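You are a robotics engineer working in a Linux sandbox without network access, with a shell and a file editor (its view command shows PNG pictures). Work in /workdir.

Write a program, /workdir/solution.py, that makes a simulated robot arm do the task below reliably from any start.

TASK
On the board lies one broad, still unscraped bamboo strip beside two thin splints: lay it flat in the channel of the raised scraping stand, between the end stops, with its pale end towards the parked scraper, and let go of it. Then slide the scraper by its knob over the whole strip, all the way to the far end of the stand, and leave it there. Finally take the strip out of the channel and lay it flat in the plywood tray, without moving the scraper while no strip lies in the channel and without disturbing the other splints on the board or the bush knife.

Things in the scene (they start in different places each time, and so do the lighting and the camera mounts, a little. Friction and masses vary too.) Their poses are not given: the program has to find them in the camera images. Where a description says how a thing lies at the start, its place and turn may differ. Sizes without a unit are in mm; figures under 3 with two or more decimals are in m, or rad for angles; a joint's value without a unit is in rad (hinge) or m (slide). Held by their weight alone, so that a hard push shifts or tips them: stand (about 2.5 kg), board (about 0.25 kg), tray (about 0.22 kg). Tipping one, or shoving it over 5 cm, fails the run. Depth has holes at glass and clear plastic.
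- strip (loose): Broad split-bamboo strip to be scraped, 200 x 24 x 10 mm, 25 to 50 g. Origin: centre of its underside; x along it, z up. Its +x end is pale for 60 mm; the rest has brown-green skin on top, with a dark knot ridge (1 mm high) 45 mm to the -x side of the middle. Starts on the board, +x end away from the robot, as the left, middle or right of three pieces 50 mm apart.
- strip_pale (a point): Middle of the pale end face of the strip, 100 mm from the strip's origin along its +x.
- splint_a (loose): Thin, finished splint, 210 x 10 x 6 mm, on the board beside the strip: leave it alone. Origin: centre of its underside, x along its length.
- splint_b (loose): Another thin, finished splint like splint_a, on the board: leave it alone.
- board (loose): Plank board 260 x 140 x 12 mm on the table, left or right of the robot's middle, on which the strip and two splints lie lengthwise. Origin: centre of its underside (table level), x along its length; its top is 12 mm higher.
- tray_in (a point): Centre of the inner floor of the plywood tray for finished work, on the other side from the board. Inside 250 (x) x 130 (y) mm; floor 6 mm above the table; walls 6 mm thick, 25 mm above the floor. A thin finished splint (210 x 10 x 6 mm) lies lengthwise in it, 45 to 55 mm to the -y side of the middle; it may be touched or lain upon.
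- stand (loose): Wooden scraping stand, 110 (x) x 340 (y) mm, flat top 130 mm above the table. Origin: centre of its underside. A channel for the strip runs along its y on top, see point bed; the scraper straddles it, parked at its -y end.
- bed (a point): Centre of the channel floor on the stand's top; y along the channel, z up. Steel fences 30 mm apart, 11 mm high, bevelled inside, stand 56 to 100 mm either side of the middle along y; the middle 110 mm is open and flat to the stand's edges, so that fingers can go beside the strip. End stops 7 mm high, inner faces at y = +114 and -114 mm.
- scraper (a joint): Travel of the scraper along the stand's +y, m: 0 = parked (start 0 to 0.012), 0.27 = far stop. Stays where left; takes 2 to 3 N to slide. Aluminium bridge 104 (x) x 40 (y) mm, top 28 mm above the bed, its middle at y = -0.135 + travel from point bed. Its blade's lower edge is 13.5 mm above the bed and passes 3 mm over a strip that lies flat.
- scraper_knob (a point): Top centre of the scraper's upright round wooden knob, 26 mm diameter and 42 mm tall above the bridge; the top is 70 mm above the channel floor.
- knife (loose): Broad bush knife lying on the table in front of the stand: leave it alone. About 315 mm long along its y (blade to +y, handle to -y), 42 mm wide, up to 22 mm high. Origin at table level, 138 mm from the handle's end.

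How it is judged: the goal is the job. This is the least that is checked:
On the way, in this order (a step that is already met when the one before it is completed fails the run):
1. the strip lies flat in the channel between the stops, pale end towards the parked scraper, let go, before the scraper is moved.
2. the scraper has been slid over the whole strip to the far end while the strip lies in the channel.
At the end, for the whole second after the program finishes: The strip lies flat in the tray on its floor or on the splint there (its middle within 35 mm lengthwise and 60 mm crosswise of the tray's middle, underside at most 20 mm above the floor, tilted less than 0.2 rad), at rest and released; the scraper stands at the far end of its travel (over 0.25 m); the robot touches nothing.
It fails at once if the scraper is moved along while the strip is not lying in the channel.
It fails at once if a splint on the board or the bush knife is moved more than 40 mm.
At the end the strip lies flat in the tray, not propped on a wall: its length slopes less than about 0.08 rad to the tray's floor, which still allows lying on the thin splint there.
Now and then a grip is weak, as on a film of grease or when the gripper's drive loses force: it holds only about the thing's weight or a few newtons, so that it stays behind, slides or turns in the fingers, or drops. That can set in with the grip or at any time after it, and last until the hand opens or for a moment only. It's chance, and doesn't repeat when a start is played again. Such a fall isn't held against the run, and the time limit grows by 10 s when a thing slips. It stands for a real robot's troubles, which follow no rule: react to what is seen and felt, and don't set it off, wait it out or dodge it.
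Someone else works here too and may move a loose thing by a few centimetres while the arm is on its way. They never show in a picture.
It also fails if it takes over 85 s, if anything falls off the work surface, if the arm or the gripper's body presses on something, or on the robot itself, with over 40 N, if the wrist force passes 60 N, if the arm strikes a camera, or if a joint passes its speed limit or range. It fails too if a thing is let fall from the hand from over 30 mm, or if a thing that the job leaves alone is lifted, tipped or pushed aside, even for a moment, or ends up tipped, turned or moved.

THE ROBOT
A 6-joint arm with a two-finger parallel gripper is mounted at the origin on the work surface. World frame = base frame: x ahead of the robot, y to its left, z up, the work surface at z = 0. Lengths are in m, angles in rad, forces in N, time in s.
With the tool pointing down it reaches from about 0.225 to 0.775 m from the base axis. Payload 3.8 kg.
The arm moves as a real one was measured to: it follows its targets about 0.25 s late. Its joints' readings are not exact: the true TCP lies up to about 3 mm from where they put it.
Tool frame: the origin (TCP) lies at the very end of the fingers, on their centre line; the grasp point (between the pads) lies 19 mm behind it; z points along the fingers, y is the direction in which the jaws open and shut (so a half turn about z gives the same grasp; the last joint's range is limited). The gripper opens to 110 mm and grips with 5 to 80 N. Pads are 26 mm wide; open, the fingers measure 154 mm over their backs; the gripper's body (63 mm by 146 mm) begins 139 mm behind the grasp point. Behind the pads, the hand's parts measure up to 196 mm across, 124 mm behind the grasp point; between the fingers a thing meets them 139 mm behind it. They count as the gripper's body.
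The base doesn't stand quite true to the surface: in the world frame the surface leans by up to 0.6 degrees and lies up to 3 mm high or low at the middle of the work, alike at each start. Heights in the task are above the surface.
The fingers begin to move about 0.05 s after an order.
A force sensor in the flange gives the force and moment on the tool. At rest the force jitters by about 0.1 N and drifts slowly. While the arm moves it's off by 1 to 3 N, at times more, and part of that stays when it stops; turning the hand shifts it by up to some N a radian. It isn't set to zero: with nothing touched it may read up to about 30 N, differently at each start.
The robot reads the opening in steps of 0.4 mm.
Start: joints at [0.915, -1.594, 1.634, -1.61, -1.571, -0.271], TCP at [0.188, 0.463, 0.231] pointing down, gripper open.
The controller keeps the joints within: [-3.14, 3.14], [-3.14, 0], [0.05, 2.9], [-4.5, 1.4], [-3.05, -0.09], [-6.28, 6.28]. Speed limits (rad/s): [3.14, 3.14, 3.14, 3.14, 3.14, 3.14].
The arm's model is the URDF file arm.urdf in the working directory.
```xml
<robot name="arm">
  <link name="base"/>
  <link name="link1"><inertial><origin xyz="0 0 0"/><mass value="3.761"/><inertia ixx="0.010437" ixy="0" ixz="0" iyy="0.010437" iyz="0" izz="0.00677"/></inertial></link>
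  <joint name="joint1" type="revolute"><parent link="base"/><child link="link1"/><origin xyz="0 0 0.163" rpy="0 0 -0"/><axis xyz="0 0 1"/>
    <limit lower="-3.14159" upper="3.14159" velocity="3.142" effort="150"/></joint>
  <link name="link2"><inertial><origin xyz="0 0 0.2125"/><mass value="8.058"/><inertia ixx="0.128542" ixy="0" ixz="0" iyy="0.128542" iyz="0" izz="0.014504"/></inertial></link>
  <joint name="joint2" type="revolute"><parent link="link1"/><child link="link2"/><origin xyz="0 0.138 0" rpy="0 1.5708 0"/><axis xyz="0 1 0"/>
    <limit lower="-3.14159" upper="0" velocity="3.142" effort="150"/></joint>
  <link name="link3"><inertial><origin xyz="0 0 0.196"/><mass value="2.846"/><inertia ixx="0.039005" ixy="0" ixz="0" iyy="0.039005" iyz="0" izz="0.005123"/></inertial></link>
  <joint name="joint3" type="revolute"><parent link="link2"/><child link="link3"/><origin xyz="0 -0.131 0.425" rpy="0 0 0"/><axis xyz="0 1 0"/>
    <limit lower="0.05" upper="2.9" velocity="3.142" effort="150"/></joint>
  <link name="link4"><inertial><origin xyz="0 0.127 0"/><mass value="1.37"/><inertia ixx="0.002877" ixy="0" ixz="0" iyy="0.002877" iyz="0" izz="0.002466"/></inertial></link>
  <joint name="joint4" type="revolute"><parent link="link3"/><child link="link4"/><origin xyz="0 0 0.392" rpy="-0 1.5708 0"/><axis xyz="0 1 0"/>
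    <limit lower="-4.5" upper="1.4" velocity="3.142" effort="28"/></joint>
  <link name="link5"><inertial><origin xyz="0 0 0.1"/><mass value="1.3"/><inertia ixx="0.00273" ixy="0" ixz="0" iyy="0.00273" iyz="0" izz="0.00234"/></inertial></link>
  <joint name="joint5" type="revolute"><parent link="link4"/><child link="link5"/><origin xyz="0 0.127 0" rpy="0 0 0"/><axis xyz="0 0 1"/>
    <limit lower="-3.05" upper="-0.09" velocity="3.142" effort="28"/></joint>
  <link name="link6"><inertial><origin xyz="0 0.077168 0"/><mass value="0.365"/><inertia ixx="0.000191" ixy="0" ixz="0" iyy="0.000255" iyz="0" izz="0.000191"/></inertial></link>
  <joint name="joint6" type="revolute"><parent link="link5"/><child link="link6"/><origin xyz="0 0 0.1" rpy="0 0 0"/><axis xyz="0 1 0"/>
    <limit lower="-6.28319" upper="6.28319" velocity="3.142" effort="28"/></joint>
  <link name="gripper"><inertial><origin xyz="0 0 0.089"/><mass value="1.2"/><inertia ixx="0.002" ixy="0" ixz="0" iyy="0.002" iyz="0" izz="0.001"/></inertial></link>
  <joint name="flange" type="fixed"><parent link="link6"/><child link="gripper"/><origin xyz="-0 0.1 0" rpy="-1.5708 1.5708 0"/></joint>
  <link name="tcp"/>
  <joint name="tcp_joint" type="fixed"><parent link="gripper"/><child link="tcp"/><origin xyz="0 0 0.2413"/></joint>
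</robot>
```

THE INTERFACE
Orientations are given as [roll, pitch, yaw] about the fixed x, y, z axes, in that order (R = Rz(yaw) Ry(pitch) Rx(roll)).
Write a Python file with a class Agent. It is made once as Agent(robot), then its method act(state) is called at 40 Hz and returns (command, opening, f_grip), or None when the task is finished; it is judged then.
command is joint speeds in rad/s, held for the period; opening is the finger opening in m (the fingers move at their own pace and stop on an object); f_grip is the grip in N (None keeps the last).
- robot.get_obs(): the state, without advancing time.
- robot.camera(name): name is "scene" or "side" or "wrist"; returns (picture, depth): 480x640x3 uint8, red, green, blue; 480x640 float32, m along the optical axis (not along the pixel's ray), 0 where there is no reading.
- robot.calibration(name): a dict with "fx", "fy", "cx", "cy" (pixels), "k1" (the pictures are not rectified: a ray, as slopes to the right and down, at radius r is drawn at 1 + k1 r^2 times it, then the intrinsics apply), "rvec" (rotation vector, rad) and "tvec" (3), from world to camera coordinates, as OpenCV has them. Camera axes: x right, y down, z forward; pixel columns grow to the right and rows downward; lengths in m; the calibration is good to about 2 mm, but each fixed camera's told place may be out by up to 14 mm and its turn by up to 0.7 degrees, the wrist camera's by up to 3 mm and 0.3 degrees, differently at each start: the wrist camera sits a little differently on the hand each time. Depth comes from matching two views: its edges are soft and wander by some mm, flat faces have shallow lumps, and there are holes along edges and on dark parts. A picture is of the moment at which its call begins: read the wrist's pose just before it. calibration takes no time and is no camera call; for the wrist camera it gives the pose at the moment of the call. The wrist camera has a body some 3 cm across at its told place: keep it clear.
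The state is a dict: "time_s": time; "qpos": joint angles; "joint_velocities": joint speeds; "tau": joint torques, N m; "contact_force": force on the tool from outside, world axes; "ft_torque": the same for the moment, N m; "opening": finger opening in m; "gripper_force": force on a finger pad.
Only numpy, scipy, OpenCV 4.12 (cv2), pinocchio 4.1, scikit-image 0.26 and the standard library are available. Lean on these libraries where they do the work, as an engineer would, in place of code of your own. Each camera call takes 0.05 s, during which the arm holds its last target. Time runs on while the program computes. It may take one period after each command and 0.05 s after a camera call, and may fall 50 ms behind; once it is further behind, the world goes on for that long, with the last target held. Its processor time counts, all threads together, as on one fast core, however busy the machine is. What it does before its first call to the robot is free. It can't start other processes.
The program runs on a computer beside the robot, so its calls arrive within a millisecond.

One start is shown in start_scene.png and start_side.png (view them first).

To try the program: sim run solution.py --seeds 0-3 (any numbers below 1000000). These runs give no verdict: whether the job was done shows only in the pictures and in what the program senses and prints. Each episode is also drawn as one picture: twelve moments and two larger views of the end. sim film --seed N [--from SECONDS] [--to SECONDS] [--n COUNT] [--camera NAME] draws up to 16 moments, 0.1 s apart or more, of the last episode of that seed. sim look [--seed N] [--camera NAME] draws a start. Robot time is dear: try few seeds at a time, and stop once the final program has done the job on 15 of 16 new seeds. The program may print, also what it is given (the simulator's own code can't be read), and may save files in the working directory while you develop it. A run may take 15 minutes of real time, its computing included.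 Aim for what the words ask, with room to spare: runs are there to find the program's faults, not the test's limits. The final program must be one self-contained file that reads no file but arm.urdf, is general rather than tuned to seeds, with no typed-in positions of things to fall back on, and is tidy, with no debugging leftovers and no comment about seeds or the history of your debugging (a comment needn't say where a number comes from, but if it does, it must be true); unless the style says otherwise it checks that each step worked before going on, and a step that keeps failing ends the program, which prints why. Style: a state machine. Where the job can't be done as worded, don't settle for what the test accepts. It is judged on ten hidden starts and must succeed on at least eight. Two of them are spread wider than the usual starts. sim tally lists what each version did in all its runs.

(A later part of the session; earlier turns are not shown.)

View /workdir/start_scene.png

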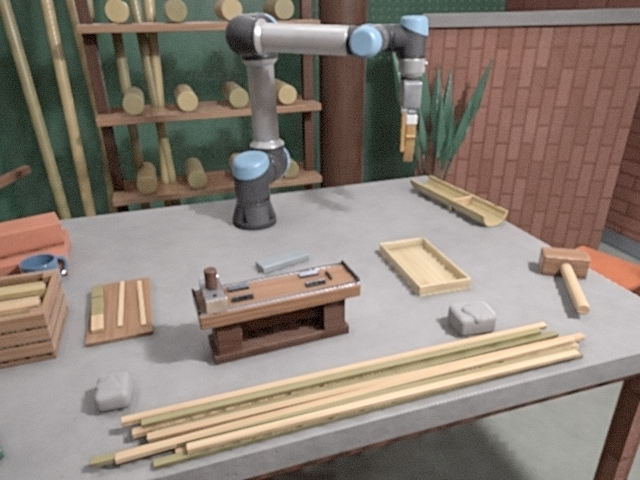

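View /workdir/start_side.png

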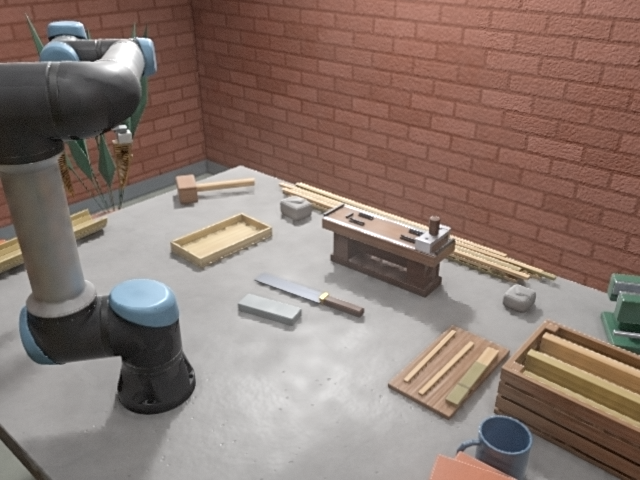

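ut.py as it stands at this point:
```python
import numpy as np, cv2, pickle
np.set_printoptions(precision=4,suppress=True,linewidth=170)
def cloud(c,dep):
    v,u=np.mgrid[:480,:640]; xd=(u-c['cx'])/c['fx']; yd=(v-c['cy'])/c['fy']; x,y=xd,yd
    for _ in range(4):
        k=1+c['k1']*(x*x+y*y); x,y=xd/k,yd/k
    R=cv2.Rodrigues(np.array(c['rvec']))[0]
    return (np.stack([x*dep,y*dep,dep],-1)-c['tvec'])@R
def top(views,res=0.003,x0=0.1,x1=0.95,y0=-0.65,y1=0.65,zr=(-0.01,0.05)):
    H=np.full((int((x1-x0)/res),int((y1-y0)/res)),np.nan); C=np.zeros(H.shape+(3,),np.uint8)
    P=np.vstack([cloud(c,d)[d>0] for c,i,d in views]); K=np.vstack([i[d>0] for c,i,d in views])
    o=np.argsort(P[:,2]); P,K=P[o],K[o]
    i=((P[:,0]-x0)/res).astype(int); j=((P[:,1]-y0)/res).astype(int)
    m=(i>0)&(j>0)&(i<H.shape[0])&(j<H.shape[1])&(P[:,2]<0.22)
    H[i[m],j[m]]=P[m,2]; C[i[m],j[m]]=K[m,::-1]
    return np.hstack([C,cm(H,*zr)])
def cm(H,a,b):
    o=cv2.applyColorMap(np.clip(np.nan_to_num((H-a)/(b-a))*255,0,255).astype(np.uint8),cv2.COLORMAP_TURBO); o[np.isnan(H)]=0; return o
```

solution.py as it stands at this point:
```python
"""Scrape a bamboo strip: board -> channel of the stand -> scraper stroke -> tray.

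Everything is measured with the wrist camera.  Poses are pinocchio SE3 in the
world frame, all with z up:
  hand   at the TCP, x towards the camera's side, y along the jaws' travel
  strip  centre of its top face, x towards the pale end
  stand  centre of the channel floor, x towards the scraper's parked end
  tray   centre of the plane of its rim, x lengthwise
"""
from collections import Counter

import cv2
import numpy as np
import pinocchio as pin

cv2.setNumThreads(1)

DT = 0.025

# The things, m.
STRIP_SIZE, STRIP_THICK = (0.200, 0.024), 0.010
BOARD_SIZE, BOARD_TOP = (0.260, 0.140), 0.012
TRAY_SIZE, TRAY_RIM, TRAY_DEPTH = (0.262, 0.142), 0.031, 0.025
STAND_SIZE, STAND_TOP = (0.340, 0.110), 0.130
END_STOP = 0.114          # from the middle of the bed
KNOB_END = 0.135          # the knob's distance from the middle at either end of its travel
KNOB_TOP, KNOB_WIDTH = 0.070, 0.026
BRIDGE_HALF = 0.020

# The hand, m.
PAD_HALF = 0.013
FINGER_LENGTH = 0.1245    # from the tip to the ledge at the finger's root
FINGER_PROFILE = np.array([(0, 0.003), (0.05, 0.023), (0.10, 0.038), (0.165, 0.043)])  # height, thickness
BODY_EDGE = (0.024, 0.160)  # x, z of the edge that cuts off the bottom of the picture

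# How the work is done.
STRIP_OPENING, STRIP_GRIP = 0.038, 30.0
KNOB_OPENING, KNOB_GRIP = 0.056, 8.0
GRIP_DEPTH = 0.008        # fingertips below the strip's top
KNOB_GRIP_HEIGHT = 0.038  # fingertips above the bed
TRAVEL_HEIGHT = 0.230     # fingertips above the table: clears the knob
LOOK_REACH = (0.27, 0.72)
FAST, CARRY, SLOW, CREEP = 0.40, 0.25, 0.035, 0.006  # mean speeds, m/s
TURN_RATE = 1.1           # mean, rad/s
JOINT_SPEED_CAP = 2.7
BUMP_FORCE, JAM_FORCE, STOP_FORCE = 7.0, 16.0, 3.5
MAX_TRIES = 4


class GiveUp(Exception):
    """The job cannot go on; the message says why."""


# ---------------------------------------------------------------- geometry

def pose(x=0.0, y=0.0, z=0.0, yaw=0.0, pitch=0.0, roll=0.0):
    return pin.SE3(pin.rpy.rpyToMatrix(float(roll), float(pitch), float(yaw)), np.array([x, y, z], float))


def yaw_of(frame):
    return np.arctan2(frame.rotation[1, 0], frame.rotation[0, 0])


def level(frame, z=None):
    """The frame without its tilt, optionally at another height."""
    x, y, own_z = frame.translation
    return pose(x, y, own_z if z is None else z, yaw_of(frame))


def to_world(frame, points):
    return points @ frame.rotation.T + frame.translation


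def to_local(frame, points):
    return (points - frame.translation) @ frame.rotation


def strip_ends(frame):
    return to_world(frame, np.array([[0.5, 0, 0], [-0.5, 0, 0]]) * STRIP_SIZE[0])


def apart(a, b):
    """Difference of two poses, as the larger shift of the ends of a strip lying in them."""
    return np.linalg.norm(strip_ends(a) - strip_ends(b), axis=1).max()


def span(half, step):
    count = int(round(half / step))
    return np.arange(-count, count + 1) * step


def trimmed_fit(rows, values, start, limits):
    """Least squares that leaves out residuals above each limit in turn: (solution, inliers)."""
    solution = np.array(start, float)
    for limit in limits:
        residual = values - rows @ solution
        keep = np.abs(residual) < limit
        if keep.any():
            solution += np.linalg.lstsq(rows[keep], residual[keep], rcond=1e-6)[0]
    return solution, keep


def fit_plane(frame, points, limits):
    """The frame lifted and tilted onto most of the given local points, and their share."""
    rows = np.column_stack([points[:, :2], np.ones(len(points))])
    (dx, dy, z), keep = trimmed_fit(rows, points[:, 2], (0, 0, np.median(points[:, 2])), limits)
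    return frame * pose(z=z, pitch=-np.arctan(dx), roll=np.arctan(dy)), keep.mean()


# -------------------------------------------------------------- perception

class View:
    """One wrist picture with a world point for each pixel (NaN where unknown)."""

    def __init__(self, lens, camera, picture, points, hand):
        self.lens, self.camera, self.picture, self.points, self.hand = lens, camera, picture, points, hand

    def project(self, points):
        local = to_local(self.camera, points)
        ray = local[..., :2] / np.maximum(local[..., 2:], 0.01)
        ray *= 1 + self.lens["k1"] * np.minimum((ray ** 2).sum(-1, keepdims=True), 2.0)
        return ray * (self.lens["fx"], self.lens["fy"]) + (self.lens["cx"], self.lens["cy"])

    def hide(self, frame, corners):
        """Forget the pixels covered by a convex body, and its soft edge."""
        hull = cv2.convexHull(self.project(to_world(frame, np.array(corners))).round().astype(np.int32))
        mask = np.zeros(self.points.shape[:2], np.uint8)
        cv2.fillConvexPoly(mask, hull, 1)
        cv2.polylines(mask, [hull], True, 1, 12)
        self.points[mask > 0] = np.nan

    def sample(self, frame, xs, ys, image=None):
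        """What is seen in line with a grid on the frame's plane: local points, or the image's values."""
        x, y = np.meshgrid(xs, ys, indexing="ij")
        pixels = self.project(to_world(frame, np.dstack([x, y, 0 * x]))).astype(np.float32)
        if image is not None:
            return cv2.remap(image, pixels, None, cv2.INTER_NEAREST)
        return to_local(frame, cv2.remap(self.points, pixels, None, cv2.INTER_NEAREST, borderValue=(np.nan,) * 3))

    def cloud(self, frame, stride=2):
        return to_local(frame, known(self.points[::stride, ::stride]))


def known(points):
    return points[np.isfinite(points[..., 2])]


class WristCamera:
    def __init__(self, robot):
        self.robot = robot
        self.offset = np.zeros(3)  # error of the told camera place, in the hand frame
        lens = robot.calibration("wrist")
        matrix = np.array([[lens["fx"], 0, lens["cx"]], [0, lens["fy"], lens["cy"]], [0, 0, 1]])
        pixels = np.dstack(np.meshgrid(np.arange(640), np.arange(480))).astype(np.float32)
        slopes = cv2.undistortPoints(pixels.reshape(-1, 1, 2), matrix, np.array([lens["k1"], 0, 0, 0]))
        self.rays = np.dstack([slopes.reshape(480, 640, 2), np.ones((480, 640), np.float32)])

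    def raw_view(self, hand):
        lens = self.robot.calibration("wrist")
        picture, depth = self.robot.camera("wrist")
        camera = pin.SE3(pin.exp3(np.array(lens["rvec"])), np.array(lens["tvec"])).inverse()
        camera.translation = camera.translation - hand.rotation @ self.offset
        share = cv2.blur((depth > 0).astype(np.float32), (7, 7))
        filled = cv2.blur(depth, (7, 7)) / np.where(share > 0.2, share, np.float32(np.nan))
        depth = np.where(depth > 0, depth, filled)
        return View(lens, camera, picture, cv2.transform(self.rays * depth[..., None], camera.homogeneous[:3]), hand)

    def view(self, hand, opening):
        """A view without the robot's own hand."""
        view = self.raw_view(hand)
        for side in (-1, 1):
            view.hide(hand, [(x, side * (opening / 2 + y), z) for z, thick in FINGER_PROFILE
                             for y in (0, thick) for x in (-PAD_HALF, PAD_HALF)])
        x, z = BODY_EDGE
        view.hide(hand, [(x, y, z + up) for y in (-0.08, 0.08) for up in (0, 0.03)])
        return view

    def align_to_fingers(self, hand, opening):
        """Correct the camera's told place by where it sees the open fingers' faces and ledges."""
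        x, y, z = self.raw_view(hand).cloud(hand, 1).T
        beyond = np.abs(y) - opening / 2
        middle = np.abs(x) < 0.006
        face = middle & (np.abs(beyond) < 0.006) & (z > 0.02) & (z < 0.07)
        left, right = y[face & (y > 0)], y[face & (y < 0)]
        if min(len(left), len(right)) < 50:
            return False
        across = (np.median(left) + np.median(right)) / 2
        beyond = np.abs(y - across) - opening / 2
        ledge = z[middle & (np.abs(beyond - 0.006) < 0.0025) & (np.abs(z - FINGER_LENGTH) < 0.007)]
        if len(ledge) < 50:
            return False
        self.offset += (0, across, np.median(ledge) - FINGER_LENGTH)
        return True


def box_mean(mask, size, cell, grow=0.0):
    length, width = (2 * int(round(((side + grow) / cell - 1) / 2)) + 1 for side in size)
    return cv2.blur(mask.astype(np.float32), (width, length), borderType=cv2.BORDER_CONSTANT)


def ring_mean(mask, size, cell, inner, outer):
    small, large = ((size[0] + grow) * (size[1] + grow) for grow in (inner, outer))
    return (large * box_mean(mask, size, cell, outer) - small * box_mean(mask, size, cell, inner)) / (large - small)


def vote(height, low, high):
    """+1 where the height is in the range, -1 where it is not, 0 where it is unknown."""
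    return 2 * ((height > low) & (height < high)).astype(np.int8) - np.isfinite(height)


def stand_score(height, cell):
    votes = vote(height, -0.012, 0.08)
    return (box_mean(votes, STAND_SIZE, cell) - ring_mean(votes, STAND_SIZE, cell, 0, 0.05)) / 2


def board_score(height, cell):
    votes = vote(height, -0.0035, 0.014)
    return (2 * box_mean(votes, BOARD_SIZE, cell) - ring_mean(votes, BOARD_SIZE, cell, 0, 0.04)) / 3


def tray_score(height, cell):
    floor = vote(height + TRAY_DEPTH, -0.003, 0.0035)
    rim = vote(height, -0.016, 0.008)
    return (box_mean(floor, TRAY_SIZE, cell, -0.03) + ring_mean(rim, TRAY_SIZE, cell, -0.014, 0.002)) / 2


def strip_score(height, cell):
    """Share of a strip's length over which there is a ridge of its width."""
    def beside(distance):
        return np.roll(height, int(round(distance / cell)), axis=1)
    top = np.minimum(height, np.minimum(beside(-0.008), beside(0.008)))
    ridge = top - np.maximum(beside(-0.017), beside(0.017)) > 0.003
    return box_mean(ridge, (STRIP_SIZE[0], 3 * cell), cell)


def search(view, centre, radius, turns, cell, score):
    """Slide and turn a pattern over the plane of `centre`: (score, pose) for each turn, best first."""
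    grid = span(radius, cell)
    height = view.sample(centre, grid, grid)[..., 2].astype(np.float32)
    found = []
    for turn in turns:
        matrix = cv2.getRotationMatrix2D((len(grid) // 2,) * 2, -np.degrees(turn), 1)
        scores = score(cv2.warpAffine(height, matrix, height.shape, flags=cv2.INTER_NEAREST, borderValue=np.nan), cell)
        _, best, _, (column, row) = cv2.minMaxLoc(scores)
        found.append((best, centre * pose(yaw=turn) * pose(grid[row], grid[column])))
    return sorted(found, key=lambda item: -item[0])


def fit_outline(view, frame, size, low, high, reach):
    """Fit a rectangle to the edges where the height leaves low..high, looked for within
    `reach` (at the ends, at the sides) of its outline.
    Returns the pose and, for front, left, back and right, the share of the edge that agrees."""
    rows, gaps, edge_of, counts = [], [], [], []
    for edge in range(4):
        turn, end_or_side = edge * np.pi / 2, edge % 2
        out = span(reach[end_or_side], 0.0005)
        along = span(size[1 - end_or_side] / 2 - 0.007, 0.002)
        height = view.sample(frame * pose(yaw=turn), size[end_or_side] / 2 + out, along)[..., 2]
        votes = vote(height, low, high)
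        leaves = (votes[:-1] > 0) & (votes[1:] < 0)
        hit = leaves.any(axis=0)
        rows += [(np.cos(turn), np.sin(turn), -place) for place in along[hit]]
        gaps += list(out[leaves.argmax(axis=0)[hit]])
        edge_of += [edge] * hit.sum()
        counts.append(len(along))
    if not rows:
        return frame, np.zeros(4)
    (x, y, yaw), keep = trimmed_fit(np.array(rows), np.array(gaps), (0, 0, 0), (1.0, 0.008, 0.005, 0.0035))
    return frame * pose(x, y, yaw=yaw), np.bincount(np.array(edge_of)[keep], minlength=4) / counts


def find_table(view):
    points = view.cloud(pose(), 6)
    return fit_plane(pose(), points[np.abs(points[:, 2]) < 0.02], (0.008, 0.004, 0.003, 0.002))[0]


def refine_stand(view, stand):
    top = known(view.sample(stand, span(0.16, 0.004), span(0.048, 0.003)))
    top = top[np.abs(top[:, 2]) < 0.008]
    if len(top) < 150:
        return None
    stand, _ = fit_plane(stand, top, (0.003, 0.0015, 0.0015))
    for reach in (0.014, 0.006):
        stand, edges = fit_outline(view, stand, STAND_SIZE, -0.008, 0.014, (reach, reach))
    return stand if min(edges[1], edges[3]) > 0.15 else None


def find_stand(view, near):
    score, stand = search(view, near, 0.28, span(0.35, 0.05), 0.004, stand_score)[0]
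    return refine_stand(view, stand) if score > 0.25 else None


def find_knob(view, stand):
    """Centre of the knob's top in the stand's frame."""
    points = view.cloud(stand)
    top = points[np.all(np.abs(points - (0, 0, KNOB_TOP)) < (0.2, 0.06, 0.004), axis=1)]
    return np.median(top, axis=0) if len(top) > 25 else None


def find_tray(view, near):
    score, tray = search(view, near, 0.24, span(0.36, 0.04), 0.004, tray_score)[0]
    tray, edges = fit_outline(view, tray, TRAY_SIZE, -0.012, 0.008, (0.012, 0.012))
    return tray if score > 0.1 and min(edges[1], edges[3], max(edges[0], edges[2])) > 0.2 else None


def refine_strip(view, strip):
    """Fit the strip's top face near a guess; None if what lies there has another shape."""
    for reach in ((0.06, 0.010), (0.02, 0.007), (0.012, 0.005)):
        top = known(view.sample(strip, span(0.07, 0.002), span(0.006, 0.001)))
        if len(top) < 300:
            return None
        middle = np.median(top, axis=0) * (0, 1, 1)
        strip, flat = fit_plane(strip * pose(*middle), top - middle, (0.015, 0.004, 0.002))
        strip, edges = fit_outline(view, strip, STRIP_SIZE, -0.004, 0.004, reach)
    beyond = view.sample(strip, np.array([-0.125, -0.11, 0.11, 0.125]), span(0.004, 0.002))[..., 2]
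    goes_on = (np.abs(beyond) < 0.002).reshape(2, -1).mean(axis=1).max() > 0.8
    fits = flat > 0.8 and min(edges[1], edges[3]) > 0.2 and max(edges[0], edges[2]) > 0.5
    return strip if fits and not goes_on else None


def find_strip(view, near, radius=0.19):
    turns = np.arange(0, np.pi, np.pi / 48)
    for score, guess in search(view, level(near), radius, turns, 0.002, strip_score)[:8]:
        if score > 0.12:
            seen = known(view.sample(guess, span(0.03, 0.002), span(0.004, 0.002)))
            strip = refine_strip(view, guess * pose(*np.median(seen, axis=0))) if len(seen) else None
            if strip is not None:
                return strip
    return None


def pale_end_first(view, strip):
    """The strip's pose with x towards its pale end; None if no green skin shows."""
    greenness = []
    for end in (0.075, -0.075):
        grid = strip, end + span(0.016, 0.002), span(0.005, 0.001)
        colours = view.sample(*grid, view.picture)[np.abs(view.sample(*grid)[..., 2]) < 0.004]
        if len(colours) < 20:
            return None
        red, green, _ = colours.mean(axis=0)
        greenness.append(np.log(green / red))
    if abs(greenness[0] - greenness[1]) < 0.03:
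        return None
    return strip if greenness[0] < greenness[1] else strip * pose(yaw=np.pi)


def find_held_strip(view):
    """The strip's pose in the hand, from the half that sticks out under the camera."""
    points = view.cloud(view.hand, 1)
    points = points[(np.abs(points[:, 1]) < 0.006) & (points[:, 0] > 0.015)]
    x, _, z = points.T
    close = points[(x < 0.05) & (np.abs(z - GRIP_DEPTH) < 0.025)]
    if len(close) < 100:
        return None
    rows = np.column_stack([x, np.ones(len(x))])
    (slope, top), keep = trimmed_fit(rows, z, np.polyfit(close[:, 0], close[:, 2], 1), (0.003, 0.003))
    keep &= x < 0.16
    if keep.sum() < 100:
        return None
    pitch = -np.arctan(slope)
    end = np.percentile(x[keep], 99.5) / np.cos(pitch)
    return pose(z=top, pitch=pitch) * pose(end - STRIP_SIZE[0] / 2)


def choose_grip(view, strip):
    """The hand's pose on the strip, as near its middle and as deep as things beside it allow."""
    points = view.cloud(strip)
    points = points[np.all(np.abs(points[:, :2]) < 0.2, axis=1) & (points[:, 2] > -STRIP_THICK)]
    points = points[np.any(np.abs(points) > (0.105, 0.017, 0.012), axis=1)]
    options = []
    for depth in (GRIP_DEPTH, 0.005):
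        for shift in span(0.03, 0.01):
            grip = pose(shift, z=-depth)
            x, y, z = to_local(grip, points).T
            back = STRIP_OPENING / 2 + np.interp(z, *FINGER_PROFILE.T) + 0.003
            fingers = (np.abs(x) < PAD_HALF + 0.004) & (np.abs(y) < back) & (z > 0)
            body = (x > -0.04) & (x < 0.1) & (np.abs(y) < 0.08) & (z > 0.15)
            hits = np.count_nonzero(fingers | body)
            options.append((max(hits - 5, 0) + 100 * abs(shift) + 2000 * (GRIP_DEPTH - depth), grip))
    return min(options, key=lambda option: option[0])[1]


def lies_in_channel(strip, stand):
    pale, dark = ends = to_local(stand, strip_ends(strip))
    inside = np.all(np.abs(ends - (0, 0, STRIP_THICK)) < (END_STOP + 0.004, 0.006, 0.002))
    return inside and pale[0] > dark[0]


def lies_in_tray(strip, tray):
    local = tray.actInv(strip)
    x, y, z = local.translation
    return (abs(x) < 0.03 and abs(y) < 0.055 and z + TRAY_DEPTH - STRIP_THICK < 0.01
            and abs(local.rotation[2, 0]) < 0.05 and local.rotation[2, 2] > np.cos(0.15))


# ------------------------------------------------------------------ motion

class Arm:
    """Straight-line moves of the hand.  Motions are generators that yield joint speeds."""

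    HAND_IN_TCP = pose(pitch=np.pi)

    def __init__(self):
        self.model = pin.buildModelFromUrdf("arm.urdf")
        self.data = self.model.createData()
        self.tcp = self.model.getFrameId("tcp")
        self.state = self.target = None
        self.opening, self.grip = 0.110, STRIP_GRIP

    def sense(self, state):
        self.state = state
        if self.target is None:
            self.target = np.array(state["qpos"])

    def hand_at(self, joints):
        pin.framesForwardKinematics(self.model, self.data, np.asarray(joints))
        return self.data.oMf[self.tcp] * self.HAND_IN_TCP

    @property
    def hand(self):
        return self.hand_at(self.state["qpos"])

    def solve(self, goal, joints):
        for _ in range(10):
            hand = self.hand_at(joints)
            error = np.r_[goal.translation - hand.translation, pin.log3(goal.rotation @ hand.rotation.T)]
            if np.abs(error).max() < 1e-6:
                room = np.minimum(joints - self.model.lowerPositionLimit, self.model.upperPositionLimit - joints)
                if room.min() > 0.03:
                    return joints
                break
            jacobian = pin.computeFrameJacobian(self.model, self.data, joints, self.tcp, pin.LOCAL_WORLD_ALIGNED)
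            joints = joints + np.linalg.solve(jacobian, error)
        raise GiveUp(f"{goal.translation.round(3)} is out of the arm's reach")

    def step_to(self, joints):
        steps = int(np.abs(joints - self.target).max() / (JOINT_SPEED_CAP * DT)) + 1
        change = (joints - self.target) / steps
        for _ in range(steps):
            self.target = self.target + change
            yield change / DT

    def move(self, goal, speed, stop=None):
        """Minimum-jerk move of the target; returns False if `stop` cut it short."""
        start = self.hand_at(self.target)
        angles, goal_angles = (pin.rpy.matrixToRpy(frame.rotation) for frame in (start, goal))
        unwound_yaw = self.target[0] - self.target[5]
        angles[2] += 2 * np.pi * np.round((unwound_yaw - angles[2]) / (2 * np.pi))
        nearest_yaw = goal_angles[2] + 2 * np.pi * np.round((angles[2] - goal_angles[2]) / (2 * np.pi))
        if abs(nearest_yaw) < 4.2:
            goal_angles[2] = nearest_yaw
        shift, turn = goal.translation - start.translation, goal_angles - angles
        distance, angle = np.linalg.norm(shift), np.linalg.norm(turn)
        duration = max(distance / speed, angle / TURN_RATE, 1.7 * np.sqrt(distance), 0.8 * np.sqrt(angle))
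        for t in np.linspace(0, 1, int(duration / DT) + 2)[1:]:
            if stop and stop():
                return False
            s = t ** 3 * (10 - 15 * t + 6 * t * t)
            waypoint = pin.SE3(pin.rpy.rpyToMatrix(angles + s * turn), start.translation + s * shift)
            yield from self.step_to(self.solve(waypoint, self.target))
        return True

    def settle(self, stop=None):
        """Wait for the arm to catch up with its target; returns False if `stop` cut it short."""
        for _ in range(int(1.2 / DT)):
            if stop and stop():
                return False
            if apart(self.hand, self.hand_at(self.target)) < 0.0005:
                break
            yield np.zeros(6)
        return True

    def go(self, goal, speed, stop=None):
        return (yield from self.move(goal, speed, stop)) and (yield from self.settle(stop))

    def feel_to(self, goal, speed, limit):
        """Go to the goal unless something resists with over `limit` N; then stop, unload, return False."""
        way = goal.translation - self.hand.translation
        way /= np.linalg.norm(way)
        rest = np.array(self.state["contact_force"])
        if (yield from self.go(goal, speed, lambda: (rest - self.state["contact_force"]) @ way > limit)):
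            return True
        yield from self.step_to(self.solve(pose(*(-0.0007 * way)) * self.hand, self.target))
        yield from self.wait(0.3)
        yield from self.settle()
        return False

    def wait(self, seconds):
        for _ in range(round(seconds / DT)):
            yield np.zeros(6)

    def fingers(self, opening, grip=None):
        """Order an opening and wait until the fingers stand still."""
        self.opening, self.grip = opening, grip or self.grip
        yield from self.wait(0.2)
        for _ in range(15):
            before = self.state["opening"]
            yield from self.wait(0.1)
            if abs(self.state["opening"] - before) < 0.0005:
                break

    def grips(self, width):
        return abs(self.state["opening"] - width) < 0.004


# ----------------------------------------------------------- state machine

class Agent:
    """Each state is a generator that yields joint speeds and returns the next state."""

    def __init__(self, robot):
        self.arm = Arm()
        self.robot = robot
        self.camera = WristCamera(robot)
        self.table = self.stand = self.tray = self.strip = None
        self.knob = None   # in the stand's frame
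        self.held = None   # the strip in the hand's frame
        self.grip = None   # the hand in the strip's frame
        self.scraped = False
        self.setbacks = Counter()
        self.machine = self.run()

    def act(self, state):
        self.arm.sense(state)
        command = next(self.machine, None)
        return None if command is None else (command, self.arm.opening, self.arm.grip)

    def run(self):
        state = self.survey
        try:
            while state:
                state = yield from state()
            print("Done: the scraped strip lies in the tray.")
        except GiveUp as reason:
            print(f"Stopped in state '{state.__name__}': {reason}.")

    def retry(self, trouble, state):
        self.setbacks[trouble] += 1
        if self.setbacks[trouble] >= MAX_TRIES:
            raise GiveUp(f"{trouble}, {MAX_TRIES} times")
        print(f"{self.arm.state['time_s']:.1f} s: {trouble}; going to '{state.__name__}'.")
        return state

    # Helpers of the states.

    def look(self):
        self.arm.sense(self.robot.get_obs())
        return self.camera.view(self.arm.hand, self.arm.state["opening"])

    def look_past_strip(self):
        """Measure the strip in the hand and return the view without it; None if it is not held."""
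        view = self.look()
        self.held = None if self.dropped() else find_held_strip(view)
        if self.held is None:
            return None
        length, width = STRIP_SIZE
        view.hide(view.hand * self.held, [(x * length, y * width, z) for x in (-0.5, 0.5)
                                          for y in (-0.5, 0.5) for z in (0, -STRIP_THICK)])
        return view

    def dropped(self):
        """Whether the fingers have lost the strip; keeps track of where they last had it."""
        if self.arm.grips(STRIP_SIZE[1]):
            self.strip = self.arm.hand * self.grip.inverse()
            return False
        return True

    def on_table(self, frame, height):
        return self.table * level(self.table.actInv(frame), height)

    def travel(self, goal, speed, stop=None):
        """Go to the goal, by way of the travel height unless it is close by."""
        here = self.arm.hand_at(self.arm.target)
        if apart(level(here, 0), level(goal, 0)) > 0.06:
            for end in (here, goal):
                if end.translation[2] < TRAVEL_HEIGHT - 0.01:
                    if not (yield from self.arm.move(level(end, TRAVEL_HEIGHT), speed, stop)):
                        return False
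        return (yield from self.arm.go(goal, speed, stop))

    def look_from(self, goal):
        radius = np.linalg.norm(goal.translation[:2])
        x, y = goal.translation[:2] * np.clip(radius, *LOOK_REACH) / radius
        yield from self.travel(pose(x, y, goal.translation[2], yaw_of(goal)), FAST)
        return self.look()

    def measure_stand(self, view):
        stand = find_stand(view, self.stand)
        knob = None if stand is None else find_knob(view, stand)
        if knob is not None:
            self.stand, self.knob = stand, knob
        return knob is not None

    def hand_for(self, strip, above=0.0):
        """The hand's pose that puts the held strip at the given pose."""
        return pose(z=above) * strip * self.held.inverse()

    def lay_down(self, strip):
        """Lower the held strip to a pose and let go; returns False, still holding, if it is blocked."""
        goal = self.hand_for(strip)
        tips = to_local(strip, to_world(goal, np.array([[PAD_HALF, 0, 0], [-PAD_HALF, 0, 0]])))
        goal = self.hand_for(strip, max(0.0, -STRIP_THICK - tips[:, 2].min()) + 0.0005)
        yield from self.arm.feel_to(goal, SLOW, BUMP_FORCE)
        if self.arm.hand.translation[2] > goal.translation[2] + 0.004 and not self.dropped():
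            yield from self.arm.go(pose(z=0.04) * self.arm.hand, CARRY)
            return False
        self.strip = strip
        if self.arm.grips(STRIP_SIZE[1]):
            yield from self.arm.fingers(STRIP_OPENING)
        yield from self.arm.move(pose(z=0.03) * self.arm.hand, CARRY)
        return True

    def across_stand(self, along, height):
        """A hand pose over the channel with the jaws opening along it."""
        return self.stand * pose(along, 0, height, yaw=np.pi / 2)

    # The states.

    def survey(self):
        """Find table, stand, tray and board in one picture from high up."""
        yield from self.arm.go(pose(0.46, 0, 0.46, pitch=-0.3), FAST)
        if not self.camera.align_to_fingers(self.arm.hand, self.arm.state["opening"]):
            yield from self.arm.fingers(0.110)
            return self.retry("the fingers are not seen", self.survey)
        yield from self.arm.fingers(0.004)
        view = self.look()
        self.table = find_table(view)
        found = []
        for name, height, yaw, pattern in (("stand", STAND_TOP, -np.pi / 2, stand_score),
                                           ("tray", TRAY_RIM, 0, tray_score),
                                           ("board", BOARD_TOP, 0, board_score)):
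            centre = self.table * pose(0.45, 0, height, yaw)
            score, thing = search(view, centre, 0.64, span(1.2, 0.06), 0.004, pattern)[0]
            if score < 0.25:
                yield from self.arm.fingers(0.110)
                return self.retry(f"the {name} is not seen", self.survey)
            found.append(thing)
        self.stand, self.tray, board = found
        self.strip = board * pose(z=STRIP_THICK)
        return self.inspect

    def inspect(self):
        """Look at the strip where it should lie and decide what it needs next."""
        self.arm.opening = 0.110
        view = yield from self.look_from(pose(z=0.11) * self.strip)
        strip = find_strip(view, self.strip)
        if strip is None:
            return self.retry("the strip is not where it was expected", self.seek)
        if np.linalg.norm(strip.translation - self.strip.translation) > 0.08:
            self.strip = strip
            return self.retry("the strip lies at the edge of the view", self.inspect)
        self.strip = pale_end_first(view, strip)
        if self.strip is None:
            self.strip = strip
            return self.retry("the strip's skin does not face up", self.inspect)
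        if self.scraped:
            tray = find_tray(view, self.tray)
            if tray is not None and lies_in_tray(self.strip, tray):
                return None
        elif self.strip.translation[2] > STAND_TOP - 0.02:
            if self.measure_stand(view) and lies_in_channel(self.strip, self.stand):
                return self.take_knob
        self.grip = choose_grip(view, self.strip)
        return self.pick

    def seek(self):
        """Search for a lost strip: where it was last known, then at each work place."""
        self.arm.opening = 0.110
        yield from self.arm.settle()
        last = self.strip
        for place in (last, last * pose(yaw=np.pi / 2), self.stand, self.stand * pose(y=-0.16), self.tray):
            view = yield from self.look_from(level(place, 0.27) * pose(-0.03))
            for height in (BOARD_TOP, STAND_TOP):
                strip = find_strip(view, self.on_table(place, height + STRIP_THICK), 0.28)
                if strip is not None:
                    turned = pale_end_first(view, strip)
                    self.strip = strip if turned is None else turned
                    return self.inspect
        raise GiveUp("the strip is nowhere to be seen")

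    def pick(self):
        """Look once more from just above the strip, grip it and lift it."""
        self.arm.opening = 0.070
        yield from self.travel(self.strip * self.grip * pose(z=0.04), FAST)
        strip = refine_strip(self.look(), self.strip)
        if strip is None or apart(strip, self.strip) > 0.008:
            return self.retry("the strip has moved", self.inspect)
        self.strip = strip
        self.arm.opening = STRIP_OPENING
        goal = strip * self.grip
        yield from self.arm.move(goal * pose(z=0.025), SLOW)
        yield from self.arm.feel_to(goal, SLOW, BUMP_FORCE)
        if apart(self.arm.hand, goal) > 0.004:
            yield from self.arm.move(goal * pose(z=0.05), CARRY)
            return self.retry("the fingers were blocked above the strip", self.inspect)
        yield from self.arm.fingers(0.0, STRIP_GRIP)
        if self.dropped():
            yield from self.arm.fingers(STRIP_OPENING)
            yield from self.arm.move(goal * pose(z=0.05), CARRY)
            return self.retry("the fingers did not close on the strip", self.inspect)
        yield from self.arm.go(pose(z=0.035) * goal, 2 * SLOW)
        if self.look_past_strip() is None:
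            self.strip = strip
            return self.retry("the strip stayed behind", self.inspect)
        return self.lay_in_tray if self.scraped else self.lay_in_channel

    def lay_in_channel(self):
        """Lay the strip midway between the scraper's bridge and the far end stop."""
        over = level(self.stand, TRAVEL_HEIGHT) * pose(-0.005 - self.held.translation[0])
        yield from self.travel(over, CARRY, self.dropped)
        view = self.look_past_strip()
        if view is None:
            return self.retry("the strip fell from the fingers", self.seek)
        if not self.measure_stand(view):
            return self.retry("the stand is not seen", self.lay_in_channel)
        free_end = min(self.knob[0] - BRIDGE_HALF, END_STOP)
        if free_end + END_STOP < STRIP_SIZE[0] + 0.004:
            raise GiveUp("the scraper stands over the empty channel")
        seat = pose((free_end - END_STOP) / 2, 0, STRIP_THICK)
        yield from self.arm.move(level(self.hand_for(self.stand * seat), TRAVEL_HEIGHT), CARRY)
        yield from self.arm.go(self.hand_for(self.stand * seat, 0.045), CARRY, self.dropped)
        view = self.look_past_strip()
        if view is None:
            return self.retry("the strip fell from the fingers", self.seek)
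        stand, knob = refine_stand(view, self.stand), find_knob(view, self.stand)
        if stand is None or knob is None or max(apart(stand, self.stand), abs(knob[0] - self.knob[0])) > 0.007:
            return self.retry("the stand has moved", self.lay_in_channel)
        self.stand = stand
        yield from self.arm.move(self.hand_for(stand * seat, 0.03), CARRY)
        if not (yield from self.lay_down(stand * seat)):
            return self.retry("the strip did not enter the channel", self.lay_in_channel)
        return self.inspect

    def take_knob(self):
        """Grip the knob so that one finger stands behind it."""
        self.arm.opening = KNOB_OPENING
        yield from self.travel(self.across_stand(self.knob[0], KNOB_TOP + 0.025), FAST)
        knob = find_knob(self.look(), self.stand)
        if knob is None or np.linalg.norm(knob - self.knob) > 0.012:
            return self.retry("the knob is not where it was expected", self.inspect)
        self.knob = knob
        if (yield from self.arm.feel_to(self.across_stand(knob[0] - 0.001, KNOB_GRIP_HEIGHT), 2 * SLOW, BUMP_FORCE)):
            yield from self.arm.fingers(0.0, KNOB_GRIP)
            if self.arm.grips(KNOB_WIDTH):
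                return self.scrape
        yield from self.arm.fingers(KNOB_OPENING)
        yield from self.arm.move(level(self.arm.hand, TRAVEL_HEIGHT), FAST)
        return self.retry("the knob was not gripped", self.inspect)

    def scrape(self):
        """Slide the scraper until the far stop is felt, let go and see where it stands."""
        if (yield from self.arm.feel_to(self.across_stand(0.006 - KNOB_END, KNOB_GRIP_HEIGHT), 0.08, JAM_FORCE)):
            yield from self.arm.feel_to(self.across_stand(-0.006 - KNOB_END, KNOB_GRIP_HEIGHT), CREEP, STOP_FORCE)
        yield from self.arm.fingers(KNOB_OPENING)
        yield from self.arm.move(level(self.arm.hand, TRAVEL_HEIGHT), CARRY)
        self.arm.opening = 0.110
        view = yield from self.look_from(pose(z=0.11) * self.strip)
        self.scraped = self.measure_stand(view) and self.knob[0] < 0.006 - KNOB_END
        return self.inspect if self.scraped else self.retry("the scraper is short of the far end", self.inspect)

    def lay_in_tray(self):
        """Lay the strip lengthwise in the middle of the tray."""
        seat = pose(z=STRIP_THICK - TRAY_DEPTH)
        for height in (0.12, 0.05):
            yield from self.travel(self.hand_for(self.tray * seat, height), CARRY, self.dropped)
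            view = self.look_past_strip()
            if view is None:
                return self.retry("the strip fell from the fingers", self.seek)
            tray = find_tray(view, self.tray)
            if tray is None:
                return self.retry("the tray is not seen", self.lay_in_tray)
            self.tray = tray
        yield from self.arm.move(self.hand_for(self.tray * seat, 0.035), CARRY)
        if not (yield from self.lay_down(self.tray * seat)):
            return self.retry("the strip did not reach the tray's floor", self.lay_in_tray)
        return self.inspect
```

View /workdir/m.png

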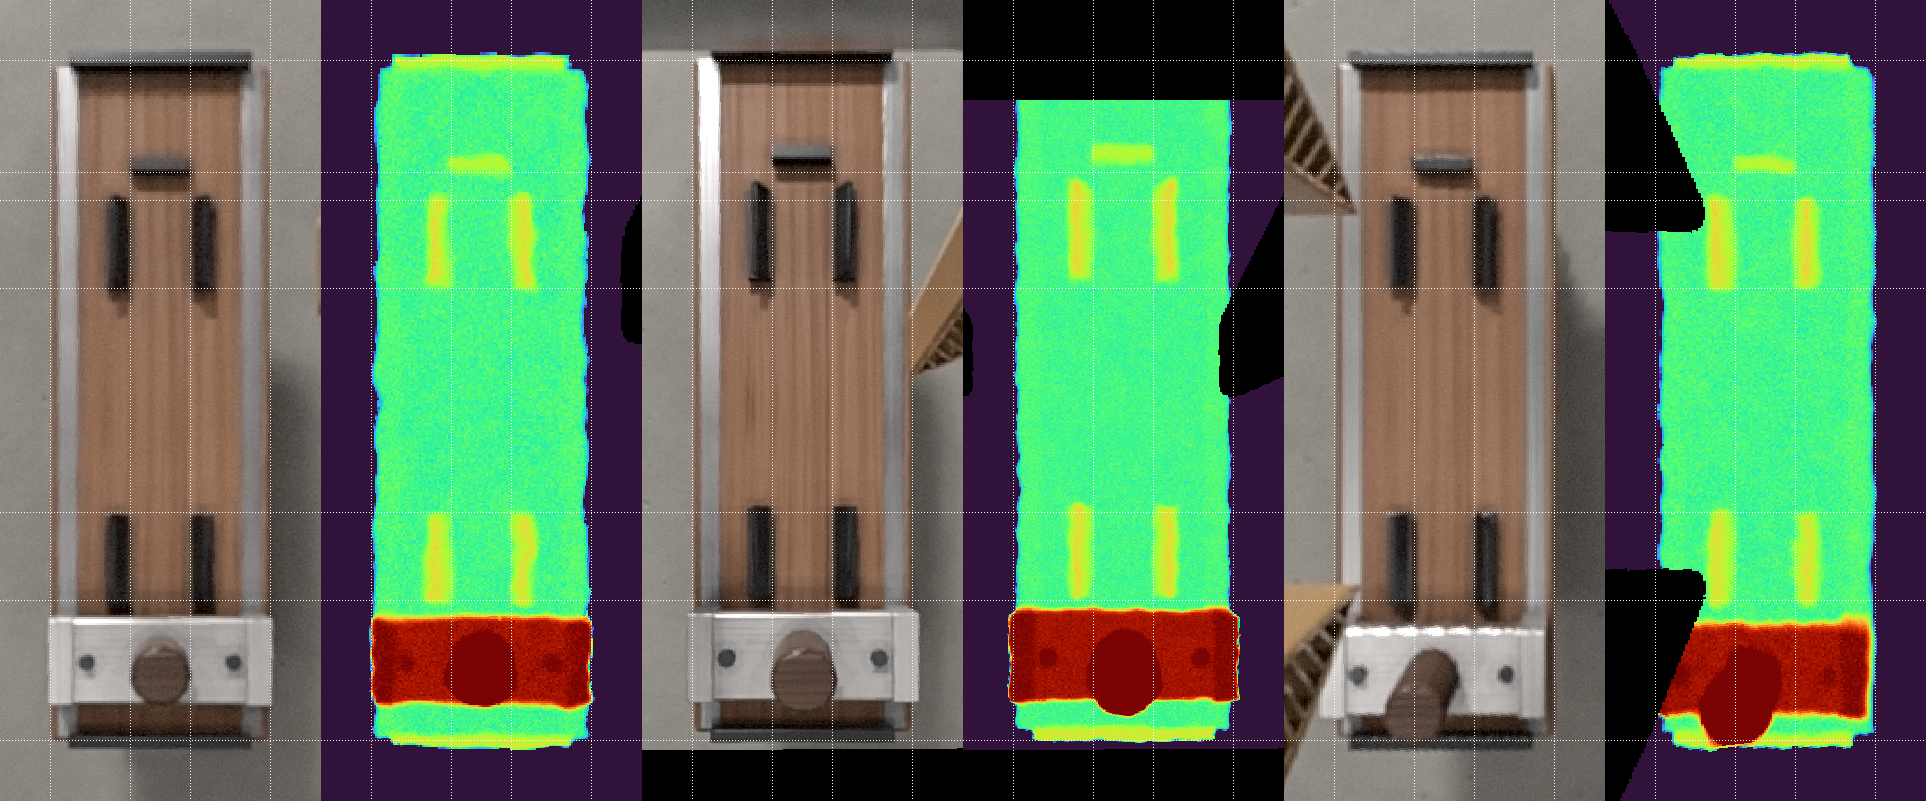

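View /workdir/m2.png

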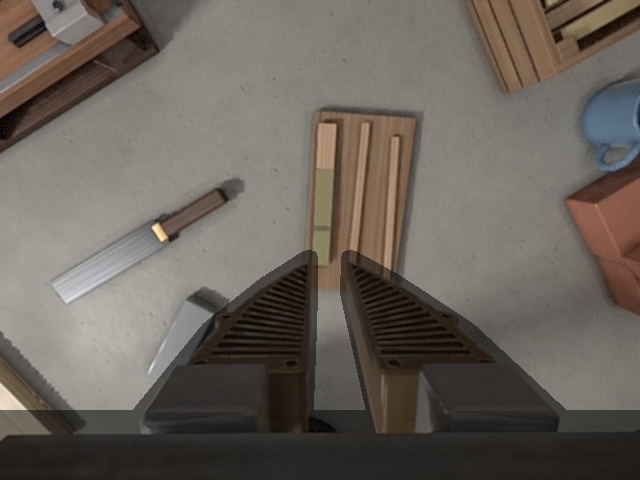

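```bash
cd /workdir; python3 - <<'E'
s=open('solution.py').read()
s=s.replace("STAND_SIZE, STAND_TOP = (0.340, 0.110), 0.130","STAND_SIZE, STAND_TOP = (0.346, 0.110), 0.130  # the length includes the end plates")
open('solution.py','w').write(s)
E
cat > hook.py <<'E'

# ---- development logging
import pickle, time as _t
np.set_printoptions(precision=4,suppress=True,linewidth=170)
def _f(T): return None if T is None else np.r_[T.translation,pin.rpy.matrixToRpy(T.rotation)]
_Base=Agent
class Agent(_Base):
    def __init__(s,robot):
        s.views=[]; s.log=[]; s.cur=''; s.lines=[]; s.tag='%d'%(robot.calibration('scene')['fx']*1000)
        for n in STATES:
            def mk(n,fn):
                def w():
                    s.cur=n; r=yield from fn()
                    s.lines.append(f"{s.arm.state['time_s']:.1f} end {n} strip {_f(s.strip)} held {None if s.held is None else _f(s.held)[[0,2,4]]} knob {s.knob} stand {None if s.stand is None else _f(s.stand)[[0,1,2,5]]} op {s.arm.state['opening']:.4f} gf {s.arm.state['gripper_force']:.1f}")
                    if n=='survey': print('tag',s.tag,'off',s.camera.offset,'stand',_f(s.stand),'tray',_f(s.tray),'board',_f(s.strip))
                    if n=='inspect' and s.strip.translation[2]>0.1: print('  in stand',_f(s.stand.actInv(s.strip)),'knob',s.knob)
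                    if n=='inspect' and r is None: print('  in tray',_f(s.tray.actInv(s.strip)))
                    if n=='pick' and s.held is not None: print('  held',_f(s.held)[[0,2,4]])
                    return r
                w.__name__=n; return w
            if hasattr(s,n): setattr(s,n,mk(n,getattr(s,n)))
        super().__init__(robot)
        raw=robot.camera
        class R:
            def calibration(_,n): _.c=robot.calibration(n); return _.c
            def camera(_,n):
                im,d=raw(n); s.views.append(dict(tag=s.cur,c=_.c,im=im,d=d,hand=s.arm.hand.homogeneous,st=s.arm.state,off=s.camera.offset.copy(),
                  **{k:None if getattr(s,k) is None else getattr(s,k).homogeneous for k in ('strip','stand','tray')})); return im,d
        s.camera.robot=R()
    def act(s,st):
        try: r=super().act(st)
        except Exception:
            import traceback; print(traceback.format_exc()); r=None
        s.log.append(np.r_[st['time_s'],s.arm.hand.translation,st['contact_force'],st['opening'],st['gripper_force'],s.arm.hand_at(s.arm.target).translation])
        if r is None: pickle.dump((s.views,np.array(s.log),s.lines),open(f'd/r{s.tag}.pkl','wb'))
        return r
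STATES='survey inspect seek pick lay_in_channel take_knob scrape lay_in_tray turn_over withdraw check_stroke'.split()
E
cat > go.sh <<'E'
cat solution.py hook.py > dev.py; sim run dev.py --seeds $1
E
sh go.sh 0
```

```text
seed 0: ran (50.82 s, 0.07 s of it while the program computed)
  peaks (forces smoothed over 0.04 s; joint_speed as a share of its limit): {'wrist_N': 14.35, 'joint_speed': 0.59}
  printed:
    tag 491072 off [ 0.     -0.0011 -0.0001] stand [ 0.694  -0.0038  0.1326 -0.0002 -0.0018 -1.5708] tray [ 0.3539  0.399   0.0329 -0.0018  0.0003  0.06  ] board [ 0.3456 -0.2872  0.0252 -0.0016 -0.0009 -0.6   ]
      held [-0.0012  0.0077  0.0013]
      in stand [-0.0204  0.0008  0.0137  0.0114  0.0409 -0.0041] knob [0.1257 0.001  0.0694]
      held [0.0348 0.0079 0.0017]
      in stand [-0.0447  0.0012  0.0142  0.0108  0.047  -0.0042] knob [0.1254 0.0012 0.0693]
    30.1 s: the strip stayed behind; going to 'inspect'.
      in stand [-0.043   0.0018  0.0142  0.0164  0.0489 -0.0049] knob [0.1245 0.0006 0.0693]
    35.0 s: the fingers did not close on the strip; going to 'inspect'.
      in stand [-0.0439  0.0024  0.0142  0.0014  0.0457 -0.0064] knob [ 0.1243 -0.0002  0.0693]
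    39.9 s: the fingers did not close on the strip; going to 'inspect'.
      in stand [-0.0434  0.0031  0.0141 -0.0088  0.0482 -0.0011] knob [ 0.1246 -0.      0.0695]
    44.7 s: the fingers did not close on the strip; going to 'inspect'.
      in stand [-0.0436  0.0033  0.0142 -0.0038  0.0464  0.0149] knob [0.1247 0.0006 0.0696]
    Stopped in state 'pick': the fingers did not close on the strip, 4 times.
seed 0 drawn, picture: /workdir/pics/film_3_0.png
1 run
```

```bash
cd /workdir; cat > show.py <<'E'
import sys
from ut import *
V,L,lines=pickle.load(open(f'd/r{sys.argv[1]}.pkl','rb'))
print('\n'.join(lines))
idx=eval(sys.argv[2]) if len(sys.argv)>2 else range(len(V))
ims=[]
for i in idx:
    v=V[i]; im=v['im'][...,::-1].copy(); cv2.putText(im,f"{i} {v['tag']} {v['st']['time_s']:.1f}",(5,470),0,0.9,(0,255,255),2); ims.append(im if len(idx)<10 else cv2.resize(im,None,fx=.7,fy=.7,interpolation=cv2.INTER_AREA))
n=3 if len(idx)<10 else 4
while len(ims)%n: ims.append(ims[0]*0)
cv2.imwrite('m.png',np.vstack([np.hstack(ims[i:i+n]) for i in range(0,len(ims),n)]))
E
python3 show.py 491072 "range(1,13)"
```

View /workdir/m.png

```text
2.7 end survey strip [ 0.3456 -0.2872  0.0252 -0.0016 -0.0009 -0.6   ] held None knob None stand [ 0.694  -0.0038  0.1326 -1.5708] op 0.0040 gf 0.0
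5.0 end inspect strip [ 0.3782 -0.253   0.0262  0.0052 -0.0007 -0.547 ] held None knob None stand [ 0.694  -0.0038  0.1326 -1.5708] op 0.1100 gf 0.0
9.0 end pick strip [ 0.3786 -0.2534  0.0604  0.0127  0.0021 -0.5458] held [-0.0012  0.0077  0.0013] knob None stand [ 0.694  -0.0038  0.1326 -1.5708] op 0.0214 gf 30.0
15.4 end lay_in_channel strip [ 0.7017  0.0002  0.1419  0.0063 -0.0033 -1.576 ] held [0.0186 0.0076 0.    ] knob [ 0.1258 -0.0006  0.0693] stand [ 0.7017 -0.0039  0.1319 -1.576 ] op 0.0381 gf 0.0
16.5 end inspect strip [ 0.7029  0.0181  0.1457  0.0167  0.0393 -1.5772] held [0.0186 0.0076 0.    ] knob [0.1257 0.001  0.0694] stand [ 0.7022 -0.0024  0.132  -1.5733] op 0.1100 gf 0.0
20.4 end pick strip [ 0.7025  0.0175  0.1802  0.0198  0.0393 -1.5765] held [0.0348 0.0079 0.0017] knob [0.1257 0.001  0.0694] stand [ 0.7022 -0.0024  0.132  -1.5733] op 0.0214 gf 30.0
25.1 end lay_in_channel strip [ 0.7024  0.0131  0.1419  0.0058 -0.0022 -1.5796] held [0.0286 0.0079 0.0015] knob [ 0.1397 -0.      0.0694] stand [ 0.7024  0.0131  0.1319 -1.5796] op 0.0381 gf 0.0
26.2 end inspect strip [ 0.7035  0.0422  0.1461  0.0175  0.0451 -1.5776] held [0.0286 0.0079 0.0015] knob [0.1254 0.0012 0.0693] stand [ 0.7023 -0.0025  0.132  -1.5737] op 0.1100 gf 0.0
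30.1 end pick strip [ 0.7034  0.0405  0.1461  0.003   0.0452 -1.5796] held None knob [0.1254 0.0012 0.0693] stand [ 0.7023 -0.0025  0.132  -1.5737] op 0.0004 gf 0.0
31.3 end inspect strip [ 0.7043  0.0407  0.146   0.0221  0.0462 -1.5793] held None knob [0.1245 0.0006 0.0693] stand [ 0.7025 -0.0023  0.1319 -1.5747] op 0.1100 gf 0.0
35.0 end pick strip [ 0.7038  0.0414  0.1462  0.0228  0.0445 -1.5763] held None knob [0.1245 0.0006 0.0693] stand [ 0.7025 -0.0023  0.1319 -1.5747] op 0.0381 gf 0.0
36.1 end inspect strip [ 0.7051  0.0411  0.146   0.0059  0.0435 -1.5796] held None knob [ 0.1243 -0.0002  0.0693] stand [ 0.7026 -0.0029  0.1319 -1.5734] op 0.1100 gf 0.0
39.9 end pick strip [ 0.7045  0.0407  0.1461  0.0138  0.0449 -1.5742] held None knob [ 0.1243 -0.0002  0.0693] stand [ 0.7026 -0.0029  0.1319 -1.5734] op 0.0381 gf 0.0
40.9 end inspect strip [ 0.7059  0.0411  0.146  -0.0023  0.0466 -1.5772] held None knob [ 0.1246 -0.      0.0695] stand [ 0.7026 -0.0023  0.1319 -1.5764] op 0.1100 gf 0.0
44.7 end pick strip [ 0.7053  0.0407  0.1461  0.0119  0.0448 -1.5735] held None knob [ 0.1246 -0.      0.0695] stand [ 0.7026 -0.0023  0.1319 -1.5764] op 0.0381 gf 0.0
45.7 end inspect strip [ 0.7059  0.0414  0.146   0.0024  0.0445 -1.5592] held None knob [0.1247 0.0006 0.0696] stand [ 0.7025 -0.0022  0.1319 -1.5744] op 0.1100 gf 0.0
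```

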